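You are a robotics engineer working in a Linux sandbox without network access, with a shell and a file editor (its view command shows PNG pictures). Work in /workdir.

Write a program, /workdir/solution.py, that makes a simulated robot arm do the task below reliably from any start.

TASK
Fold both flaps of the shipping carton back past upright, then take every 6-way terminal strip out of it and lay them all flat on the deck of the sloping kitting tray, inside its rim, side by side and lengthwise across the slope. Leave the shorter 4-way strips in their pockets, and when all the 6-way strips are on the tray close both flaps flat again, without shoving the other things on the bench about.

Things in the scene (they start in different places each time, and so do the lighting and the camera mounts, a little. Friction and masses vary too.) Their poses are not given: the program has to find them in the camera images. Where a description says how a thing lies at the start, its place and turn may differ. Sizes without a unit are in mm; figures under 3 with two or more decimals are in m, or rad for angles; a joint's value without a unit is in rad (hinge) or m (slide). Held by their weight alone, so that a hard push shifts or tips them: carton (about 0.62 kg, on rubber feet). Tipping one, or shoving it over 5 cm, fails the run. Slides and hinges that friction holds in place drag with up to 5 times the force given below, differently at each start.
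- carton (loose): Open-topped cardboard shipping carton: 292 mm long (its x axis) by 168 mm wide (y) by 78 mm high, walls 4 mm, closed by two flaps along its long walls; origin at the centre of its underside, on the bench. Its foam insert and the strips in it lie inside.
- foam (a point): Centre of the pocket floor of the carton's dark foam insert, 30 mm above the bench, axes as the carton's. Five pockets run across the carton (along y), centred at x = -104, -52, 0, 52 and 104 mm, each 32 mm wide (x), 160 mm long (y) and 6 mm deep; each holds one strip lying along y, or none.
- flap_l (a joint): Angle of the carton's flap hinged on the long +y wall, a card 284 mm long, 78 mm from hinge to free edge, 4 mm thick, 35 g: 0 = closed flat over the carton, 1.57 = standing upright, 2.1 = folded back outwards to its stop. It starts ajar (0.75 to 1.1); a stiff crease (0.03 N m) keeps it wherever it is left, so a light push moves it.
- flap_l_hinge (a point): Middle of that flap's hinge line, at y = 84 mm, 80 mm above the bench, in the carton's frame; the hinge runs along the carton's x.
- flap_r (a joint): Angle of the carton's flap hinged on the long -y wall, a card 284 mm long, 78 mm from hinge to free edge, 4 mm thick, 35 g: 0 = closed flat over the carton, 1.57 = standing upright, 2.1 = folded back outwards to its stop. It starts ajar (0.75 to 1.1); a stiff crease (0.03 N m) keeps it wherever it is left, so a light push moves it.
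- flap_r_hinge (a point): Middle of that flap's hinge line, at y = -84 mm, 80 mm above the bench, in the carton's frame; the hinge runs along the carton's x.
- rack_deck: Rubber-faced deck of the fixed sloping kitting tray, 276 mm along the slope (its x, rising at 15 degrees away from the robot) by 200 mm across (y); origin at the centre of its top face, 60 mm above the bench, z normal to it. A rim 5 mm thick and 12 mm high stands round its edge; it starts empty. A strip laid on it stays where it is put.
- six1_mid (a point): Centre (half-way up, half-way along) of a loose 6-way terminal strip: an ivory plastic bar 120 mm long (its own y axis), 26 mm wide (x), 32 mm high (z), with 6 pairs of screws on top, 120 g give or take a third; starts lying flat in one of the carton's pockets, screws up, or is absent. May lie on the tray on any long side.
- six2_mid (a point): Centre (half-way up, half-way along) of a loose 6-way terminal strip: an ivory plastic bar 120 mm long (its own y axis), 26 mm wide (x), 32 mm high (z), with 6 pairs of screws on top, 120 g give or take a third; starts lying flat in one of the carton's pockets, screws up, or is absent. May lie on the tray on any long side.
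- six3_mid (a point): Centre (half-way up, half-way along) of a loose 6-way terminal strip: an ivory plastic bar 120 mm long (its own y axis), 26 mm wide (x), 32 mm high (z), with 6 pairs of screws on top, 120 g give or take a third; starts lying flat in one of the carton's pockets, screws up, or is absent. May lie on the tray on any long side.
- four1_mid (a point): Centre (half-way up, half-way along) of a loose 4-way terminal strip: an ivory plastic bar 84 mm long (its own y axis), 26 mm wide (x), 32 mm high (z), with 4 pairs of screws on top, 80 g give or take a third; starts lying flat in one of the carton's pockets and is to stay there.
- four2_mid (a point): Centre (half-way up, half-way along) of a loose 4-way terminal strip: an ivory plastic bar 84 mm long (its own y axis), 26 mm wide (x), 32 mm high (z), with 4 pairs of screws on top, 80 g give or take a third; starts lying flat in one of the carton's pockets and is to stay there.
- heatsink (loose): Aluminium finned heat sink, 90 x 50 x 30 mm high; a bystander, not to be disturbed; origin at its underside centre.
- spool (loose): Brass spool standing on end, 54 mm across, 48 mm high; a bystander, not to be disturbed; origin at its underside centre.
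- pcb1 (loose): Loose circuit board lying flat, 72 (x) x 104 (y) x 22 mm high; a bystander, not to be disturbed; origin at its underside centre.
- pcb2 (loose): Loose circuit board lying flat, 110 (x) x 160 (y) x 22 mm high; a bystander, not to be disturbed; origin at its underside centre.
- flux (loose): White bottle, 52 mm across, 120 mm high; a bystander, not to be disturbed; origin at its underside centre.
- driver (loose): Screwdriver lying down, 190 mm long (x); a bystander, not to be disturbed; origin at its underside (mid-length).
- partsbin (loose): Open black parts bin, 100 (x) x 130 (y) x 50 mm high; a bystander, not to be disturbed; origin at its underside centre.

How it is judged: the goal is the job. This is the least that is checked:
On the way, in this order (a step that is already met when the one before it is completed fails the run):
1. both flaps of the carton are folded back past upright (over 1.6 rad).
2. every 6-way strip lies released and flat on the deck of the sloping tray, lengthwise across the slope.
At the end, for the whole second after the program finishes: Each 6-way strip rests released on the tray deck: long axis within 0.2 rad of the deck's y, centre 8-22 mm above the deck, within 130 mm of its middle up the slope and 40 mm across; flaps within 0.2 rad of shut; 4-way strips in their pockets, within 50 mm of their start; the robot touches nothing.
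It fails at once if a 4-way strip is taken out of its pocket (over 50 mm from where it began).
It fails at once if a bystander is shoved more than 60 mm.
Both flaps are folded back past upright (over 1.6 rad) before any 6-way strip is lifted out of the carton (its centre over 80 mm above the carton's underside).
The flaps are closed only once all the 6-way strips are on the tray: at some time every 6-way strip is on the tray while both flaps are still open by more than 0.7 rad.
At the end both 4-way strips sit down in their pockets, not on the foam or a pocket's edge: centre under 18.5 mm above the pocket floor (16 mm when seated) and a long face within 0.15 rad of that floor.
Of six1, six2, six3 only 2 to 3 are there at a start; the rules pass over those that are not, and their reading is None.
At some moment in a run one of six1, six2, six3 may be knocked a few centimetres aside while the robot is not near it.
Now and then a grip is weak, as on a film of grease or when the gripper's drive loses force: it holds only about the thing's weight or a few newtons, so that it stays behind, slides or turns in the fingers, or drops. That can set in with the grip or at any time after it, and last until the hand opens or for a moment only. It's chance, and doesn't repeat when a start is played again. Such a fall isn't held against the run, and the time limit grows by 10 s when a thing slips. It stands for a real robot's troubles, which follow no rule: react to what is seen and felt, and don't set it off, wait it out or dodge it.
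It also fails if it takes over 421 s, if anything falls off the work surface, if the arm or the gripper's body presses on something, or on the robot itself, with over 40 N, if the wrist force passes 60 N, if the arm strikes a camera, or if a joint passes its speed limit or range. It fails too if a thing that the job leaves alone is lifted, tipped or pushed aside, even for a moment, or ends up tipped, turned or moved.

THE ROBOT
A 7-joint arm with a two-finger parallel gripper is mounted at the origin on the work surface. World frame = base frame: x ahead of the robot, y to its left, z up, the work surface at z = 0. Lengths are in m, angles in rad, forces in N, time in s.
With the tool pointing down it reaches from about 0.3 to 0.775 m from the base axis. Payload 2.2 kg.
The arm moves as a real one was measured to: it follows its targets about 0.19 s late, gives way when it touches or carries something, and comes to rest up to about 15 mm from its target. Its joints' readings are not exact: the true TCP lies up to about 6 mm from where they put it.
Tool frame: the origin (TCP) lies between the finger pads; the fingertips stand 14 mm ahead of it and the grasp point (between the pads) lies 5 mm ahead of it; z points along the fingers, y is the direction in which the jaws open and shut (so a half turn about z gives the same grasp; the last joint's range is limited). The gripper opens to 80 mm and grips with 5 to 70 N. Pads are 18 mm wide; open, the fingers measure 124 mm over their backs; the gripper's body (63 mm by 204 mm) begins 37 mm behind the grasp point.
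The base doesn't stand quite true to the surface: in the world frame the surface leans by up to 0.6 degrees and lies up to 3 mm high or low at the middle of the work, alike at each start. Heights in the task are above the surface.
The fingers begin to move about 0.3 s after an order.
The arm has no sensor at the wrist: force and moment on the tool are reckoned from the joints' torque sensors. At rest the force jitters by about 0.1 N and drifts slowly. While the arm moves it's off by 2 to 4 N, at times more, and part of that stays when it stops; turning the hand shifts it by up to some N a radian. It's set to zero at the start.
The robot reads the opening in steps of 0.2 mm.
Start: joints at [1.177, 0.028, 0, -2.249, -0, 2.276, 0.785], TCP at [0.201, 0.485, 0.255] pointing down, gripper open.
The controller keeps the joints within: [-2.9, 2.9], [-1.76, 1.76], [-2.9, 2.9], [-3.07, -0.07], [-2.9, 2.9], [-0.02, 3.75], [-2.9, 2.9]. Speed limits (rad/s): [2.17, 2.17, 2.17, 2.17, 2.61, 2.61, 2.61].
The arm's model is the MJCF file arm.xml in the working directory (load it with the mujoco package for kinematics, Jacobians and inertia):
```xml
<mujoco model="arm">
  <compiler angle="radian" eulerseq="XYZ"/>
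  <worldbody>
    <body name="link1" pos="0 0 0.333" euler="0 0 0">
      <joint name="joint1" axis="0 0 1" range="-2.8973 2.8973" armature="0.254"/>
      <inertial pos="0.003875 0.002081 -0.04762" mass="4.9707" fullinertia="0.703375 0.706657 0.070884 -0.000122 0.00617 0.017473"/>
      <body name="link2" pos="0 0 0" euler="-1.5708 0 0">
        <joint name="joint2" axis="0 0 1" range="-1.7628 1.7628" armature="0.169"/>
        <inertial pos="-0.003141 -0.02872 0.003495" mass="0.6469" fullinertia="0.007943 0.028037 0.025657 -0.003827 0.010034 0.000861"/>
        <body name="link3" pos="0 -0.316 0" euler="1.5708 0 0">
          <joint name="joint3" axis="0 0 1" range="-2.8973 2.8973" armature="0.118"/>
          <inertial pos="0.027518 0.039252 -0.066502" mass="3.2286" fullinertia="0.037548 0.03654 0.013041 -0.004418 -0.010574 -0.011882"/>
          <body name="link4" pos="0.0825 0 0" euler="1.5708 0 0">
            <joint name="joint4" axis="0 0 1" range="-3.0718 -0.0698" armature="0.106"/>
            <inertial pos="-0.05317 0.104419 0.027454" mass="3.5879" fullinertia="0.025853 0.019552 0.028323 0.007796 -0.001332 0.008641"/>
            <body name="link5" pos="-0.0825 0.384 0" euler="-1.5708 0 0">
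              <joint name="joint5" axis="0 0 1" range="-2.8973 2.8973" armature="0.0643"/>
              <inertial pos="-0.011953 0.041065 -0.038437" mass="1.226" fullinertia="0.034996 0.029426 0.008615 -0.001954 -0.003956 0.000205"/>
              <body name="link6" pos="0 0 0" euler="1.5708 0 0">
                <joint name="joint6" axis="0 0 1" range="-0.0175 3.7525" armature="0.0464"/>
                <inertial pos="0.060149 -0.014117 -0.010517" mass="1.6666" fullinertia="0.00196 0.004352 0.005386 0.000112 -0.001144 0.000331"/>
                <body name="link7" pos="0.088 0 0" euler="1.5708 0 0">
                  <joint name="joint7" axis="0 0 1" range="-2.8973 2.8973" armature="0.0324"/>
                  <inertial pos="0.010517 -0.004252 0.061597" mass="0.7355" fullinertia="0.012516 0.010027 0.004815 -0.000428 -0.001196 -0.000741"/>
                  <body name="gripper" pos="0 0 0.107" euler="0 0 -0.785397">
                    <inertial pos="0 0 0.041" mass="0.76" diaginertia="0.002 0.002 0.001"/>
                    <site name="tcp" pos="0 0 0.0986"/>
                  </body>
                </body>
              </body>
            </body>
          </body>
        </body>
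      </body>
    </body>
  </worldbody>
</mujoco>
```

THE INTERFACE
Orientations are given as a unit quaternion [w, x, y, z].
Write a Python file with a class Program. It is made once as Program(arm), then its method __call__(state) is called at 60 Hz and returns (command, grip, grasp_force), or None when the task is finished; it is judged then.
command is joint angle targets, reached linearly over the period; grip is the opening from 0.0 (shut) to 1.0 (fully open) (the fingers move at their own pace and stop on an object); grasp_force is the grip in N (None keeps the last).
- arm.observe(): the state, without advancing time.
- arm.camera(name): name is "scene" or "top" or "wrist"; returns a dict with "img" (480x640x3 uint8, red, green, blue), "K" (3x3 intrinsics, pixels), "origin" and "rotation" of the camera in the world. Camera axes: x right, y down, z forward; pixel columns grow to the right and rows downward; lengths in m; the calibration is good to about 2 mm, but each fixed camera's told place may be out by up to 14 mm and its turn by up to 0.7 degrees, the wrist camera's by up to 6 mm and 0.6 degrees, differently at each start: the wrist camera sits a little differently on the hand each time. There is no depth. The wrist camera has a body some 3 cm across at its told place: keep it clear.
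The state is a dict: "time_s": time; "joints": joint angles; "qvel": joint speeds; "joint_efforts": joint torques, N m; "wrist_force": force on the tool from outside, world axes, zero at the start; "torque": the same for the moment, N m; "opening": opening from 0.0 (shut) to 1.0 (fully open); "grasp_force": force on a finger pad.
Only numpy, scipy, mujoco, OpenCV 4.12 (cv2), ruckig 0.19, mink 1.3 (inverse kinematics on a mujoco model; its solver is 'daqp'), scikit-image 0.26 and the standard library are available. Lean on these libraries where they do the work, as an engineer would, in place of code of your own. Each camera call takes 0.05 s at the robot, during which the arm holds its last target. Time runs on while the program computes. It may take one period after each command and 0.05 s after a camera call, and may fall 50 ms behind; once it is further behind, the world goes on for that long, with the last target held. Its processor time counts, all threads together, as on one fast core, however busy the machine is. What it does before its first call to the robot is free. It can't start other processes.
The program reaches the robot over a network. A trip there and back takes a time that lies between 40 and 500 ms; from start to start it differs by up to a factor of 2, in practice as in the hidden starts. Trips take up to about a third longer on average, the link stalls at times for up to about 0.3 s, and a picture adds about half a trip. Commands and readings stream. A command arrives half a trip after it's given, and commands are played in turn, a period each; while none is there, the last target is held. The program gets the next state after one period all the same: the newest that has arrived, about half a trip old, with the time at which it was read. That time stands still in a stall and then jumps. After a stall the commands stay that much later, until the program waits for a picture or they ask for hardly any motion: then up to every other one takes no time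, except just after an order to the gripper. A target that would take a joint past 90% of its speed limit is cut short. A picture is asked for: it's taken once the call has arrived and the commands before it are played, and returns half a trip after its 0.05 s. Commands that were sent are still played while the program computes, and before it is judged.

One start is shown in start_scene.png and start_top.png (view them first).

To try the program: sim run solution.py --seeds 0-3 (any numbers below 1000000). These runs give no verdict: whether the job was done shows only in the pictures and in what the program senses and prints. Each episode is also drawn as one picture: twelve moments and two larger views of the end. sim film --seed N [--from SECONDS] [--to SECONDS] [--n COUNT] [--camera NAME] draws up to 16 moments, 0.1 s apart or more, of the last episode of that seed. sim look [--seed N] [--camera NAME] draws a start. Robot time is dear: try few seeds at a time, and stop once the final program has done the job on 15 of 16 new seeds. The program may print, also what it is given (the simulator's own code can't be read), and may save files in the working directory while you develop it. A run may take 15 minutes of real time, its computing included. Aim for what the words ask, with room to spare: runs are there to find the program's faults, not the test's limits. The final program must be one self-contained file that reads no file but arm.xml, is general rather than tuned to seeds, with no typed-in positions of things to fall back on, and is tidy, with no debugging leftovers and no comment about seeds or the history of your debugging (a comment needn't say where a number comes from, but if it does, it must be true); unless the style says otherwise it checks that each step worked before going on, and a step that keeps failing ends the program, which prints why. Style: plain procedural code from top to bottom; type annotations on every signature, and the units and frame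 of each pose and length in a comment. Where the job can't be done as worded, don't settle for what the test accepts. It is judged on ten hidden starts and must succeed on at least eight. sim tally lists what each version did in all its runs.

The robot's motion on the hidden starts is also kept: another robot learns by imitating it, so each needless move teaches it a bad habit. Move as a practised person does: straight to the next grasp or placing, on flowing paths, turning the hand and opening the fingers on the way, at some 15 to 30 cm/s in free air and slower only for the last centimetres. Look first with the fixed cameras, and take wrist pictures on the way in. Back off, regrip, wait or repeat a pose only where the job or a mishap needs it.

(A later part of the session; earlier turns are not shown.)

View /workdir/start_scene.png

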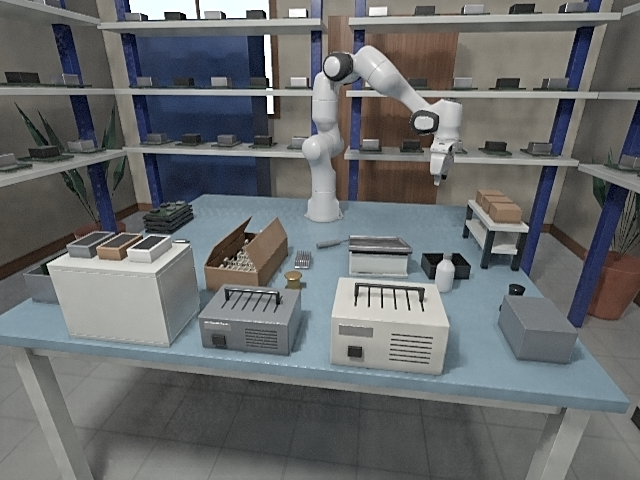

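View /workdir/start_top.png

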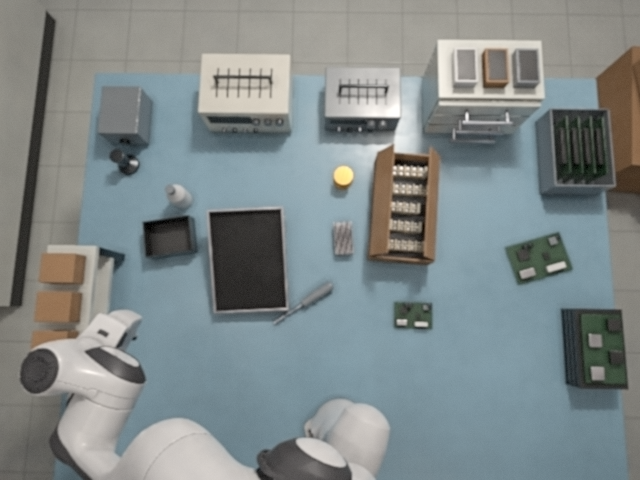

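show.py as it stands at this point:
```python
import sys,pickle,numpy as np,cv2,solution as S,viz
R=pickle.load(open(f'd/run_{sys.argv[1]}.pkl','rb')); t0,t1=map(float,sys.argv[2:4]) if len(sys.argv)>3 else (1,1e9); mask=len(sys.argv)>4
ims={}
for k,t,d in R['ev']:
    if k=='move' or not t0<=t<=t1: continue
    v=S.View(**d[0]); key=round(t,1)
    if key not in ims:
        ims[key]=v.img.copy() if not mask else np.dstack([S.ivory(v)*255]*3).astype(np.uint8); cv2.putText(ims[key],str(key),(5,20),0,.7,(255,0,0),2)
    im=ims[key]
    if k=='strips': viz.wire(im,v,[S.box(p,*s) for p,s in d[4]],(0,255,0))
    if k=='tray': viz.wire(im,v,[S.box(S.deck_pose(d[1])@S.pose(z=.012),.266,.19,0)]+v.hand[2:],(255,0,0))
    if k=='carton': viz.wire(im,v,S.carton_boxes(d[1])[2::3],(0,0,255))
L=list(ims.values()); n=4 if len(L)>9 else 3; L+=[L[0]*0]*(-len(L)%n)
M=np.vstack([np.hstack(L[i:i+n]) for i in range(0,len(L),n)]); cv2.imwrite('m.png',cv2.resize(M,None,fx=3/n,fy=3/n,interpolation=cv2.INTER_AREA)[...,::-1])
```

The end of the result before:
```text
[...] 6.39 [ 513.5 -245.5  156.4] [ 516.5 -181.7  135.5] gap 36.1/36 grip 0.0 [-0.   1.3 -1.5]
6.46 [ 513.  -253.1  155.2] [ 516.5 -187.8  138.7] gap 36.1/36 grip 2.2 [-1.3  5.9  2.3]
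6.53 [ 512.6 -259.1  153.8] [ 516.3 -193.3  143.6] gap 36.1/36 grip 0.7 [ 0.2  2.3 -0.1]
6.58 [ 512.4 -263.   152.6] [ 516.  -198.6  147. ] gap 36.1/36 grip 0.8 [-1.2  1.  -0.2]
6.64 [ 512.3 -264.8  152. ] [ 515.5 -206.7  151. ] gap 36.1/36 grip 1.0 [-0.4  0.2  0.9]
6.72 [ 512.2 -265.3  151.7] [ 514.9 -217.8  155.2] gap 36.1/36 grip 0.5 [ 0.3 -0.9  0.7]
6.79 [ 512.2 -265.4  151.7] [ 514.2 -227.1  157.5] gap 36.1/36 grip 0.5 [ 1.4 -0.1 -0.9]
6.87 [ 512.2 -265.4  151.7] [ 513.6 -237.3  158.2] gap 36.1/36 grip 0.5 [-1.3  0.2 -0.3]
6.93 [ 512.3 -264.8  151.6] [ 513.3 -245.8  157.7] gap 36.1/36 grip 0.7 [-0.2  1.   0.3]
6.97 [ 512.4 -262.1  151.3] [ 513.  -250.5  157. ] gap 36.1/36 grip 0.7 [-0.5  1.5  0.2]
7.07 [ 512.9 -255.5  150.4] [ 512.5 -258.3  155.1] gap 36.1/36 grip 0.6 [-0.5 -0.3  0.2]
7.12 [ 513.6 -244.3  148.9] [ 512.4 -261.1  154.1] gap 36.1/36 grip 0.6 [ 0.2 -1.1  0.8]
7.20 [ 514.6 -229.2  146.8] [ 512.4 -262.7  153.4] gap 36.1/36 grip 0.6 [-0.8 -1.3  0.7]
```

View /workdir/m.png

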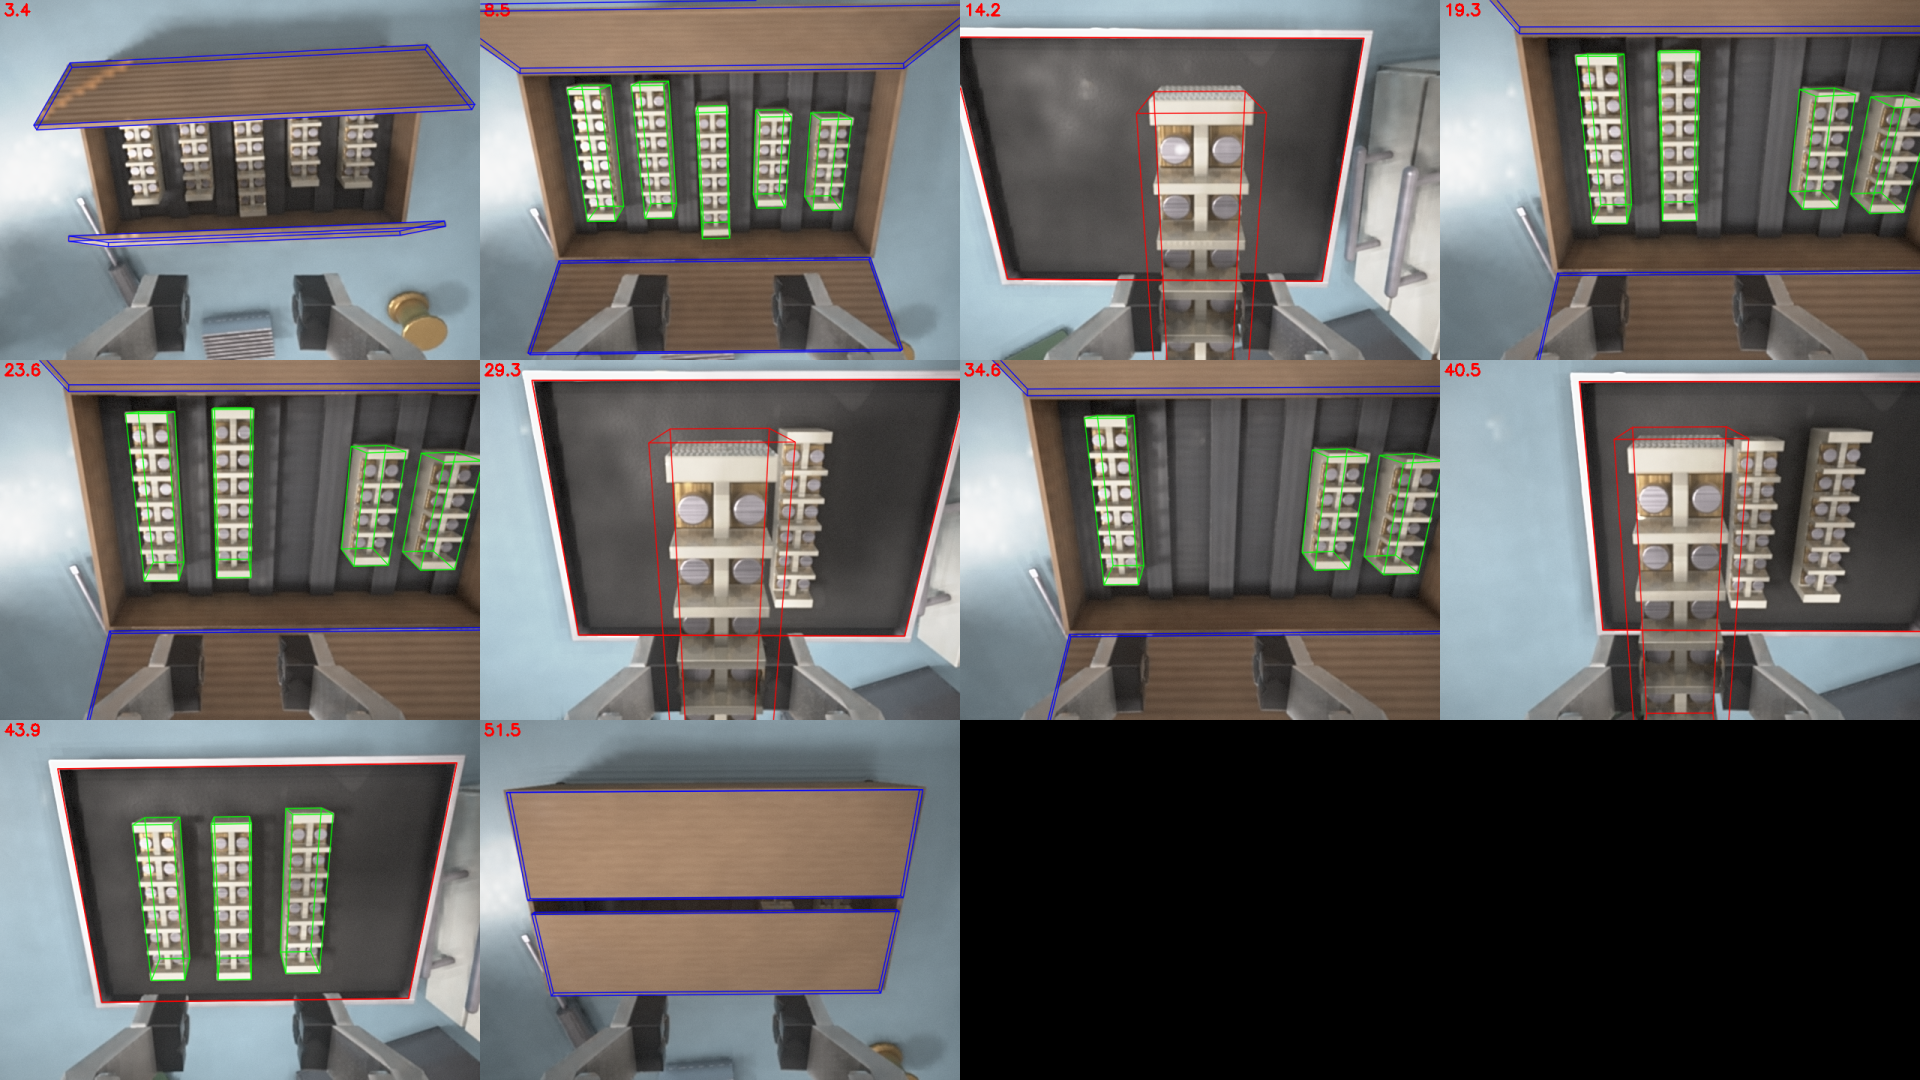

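```bash
cd /workdir; python show.py 23418181 16 31; cp m.png m2.png; python show.py 23418181 16 31 m; python -c "
import cv2,numpy as np
a,b=cv2.imread('m2.png'),cv2.imread('m.png'); f=lambda a:np.hstack([a[:480,1280:],a[480:,:640]])
cv2.imwrite('m.png',cv2.resize(np.vstack([f(a),f(b)]),None,fx=1.5,fy=1.5))"
```

View /workdir/m.png

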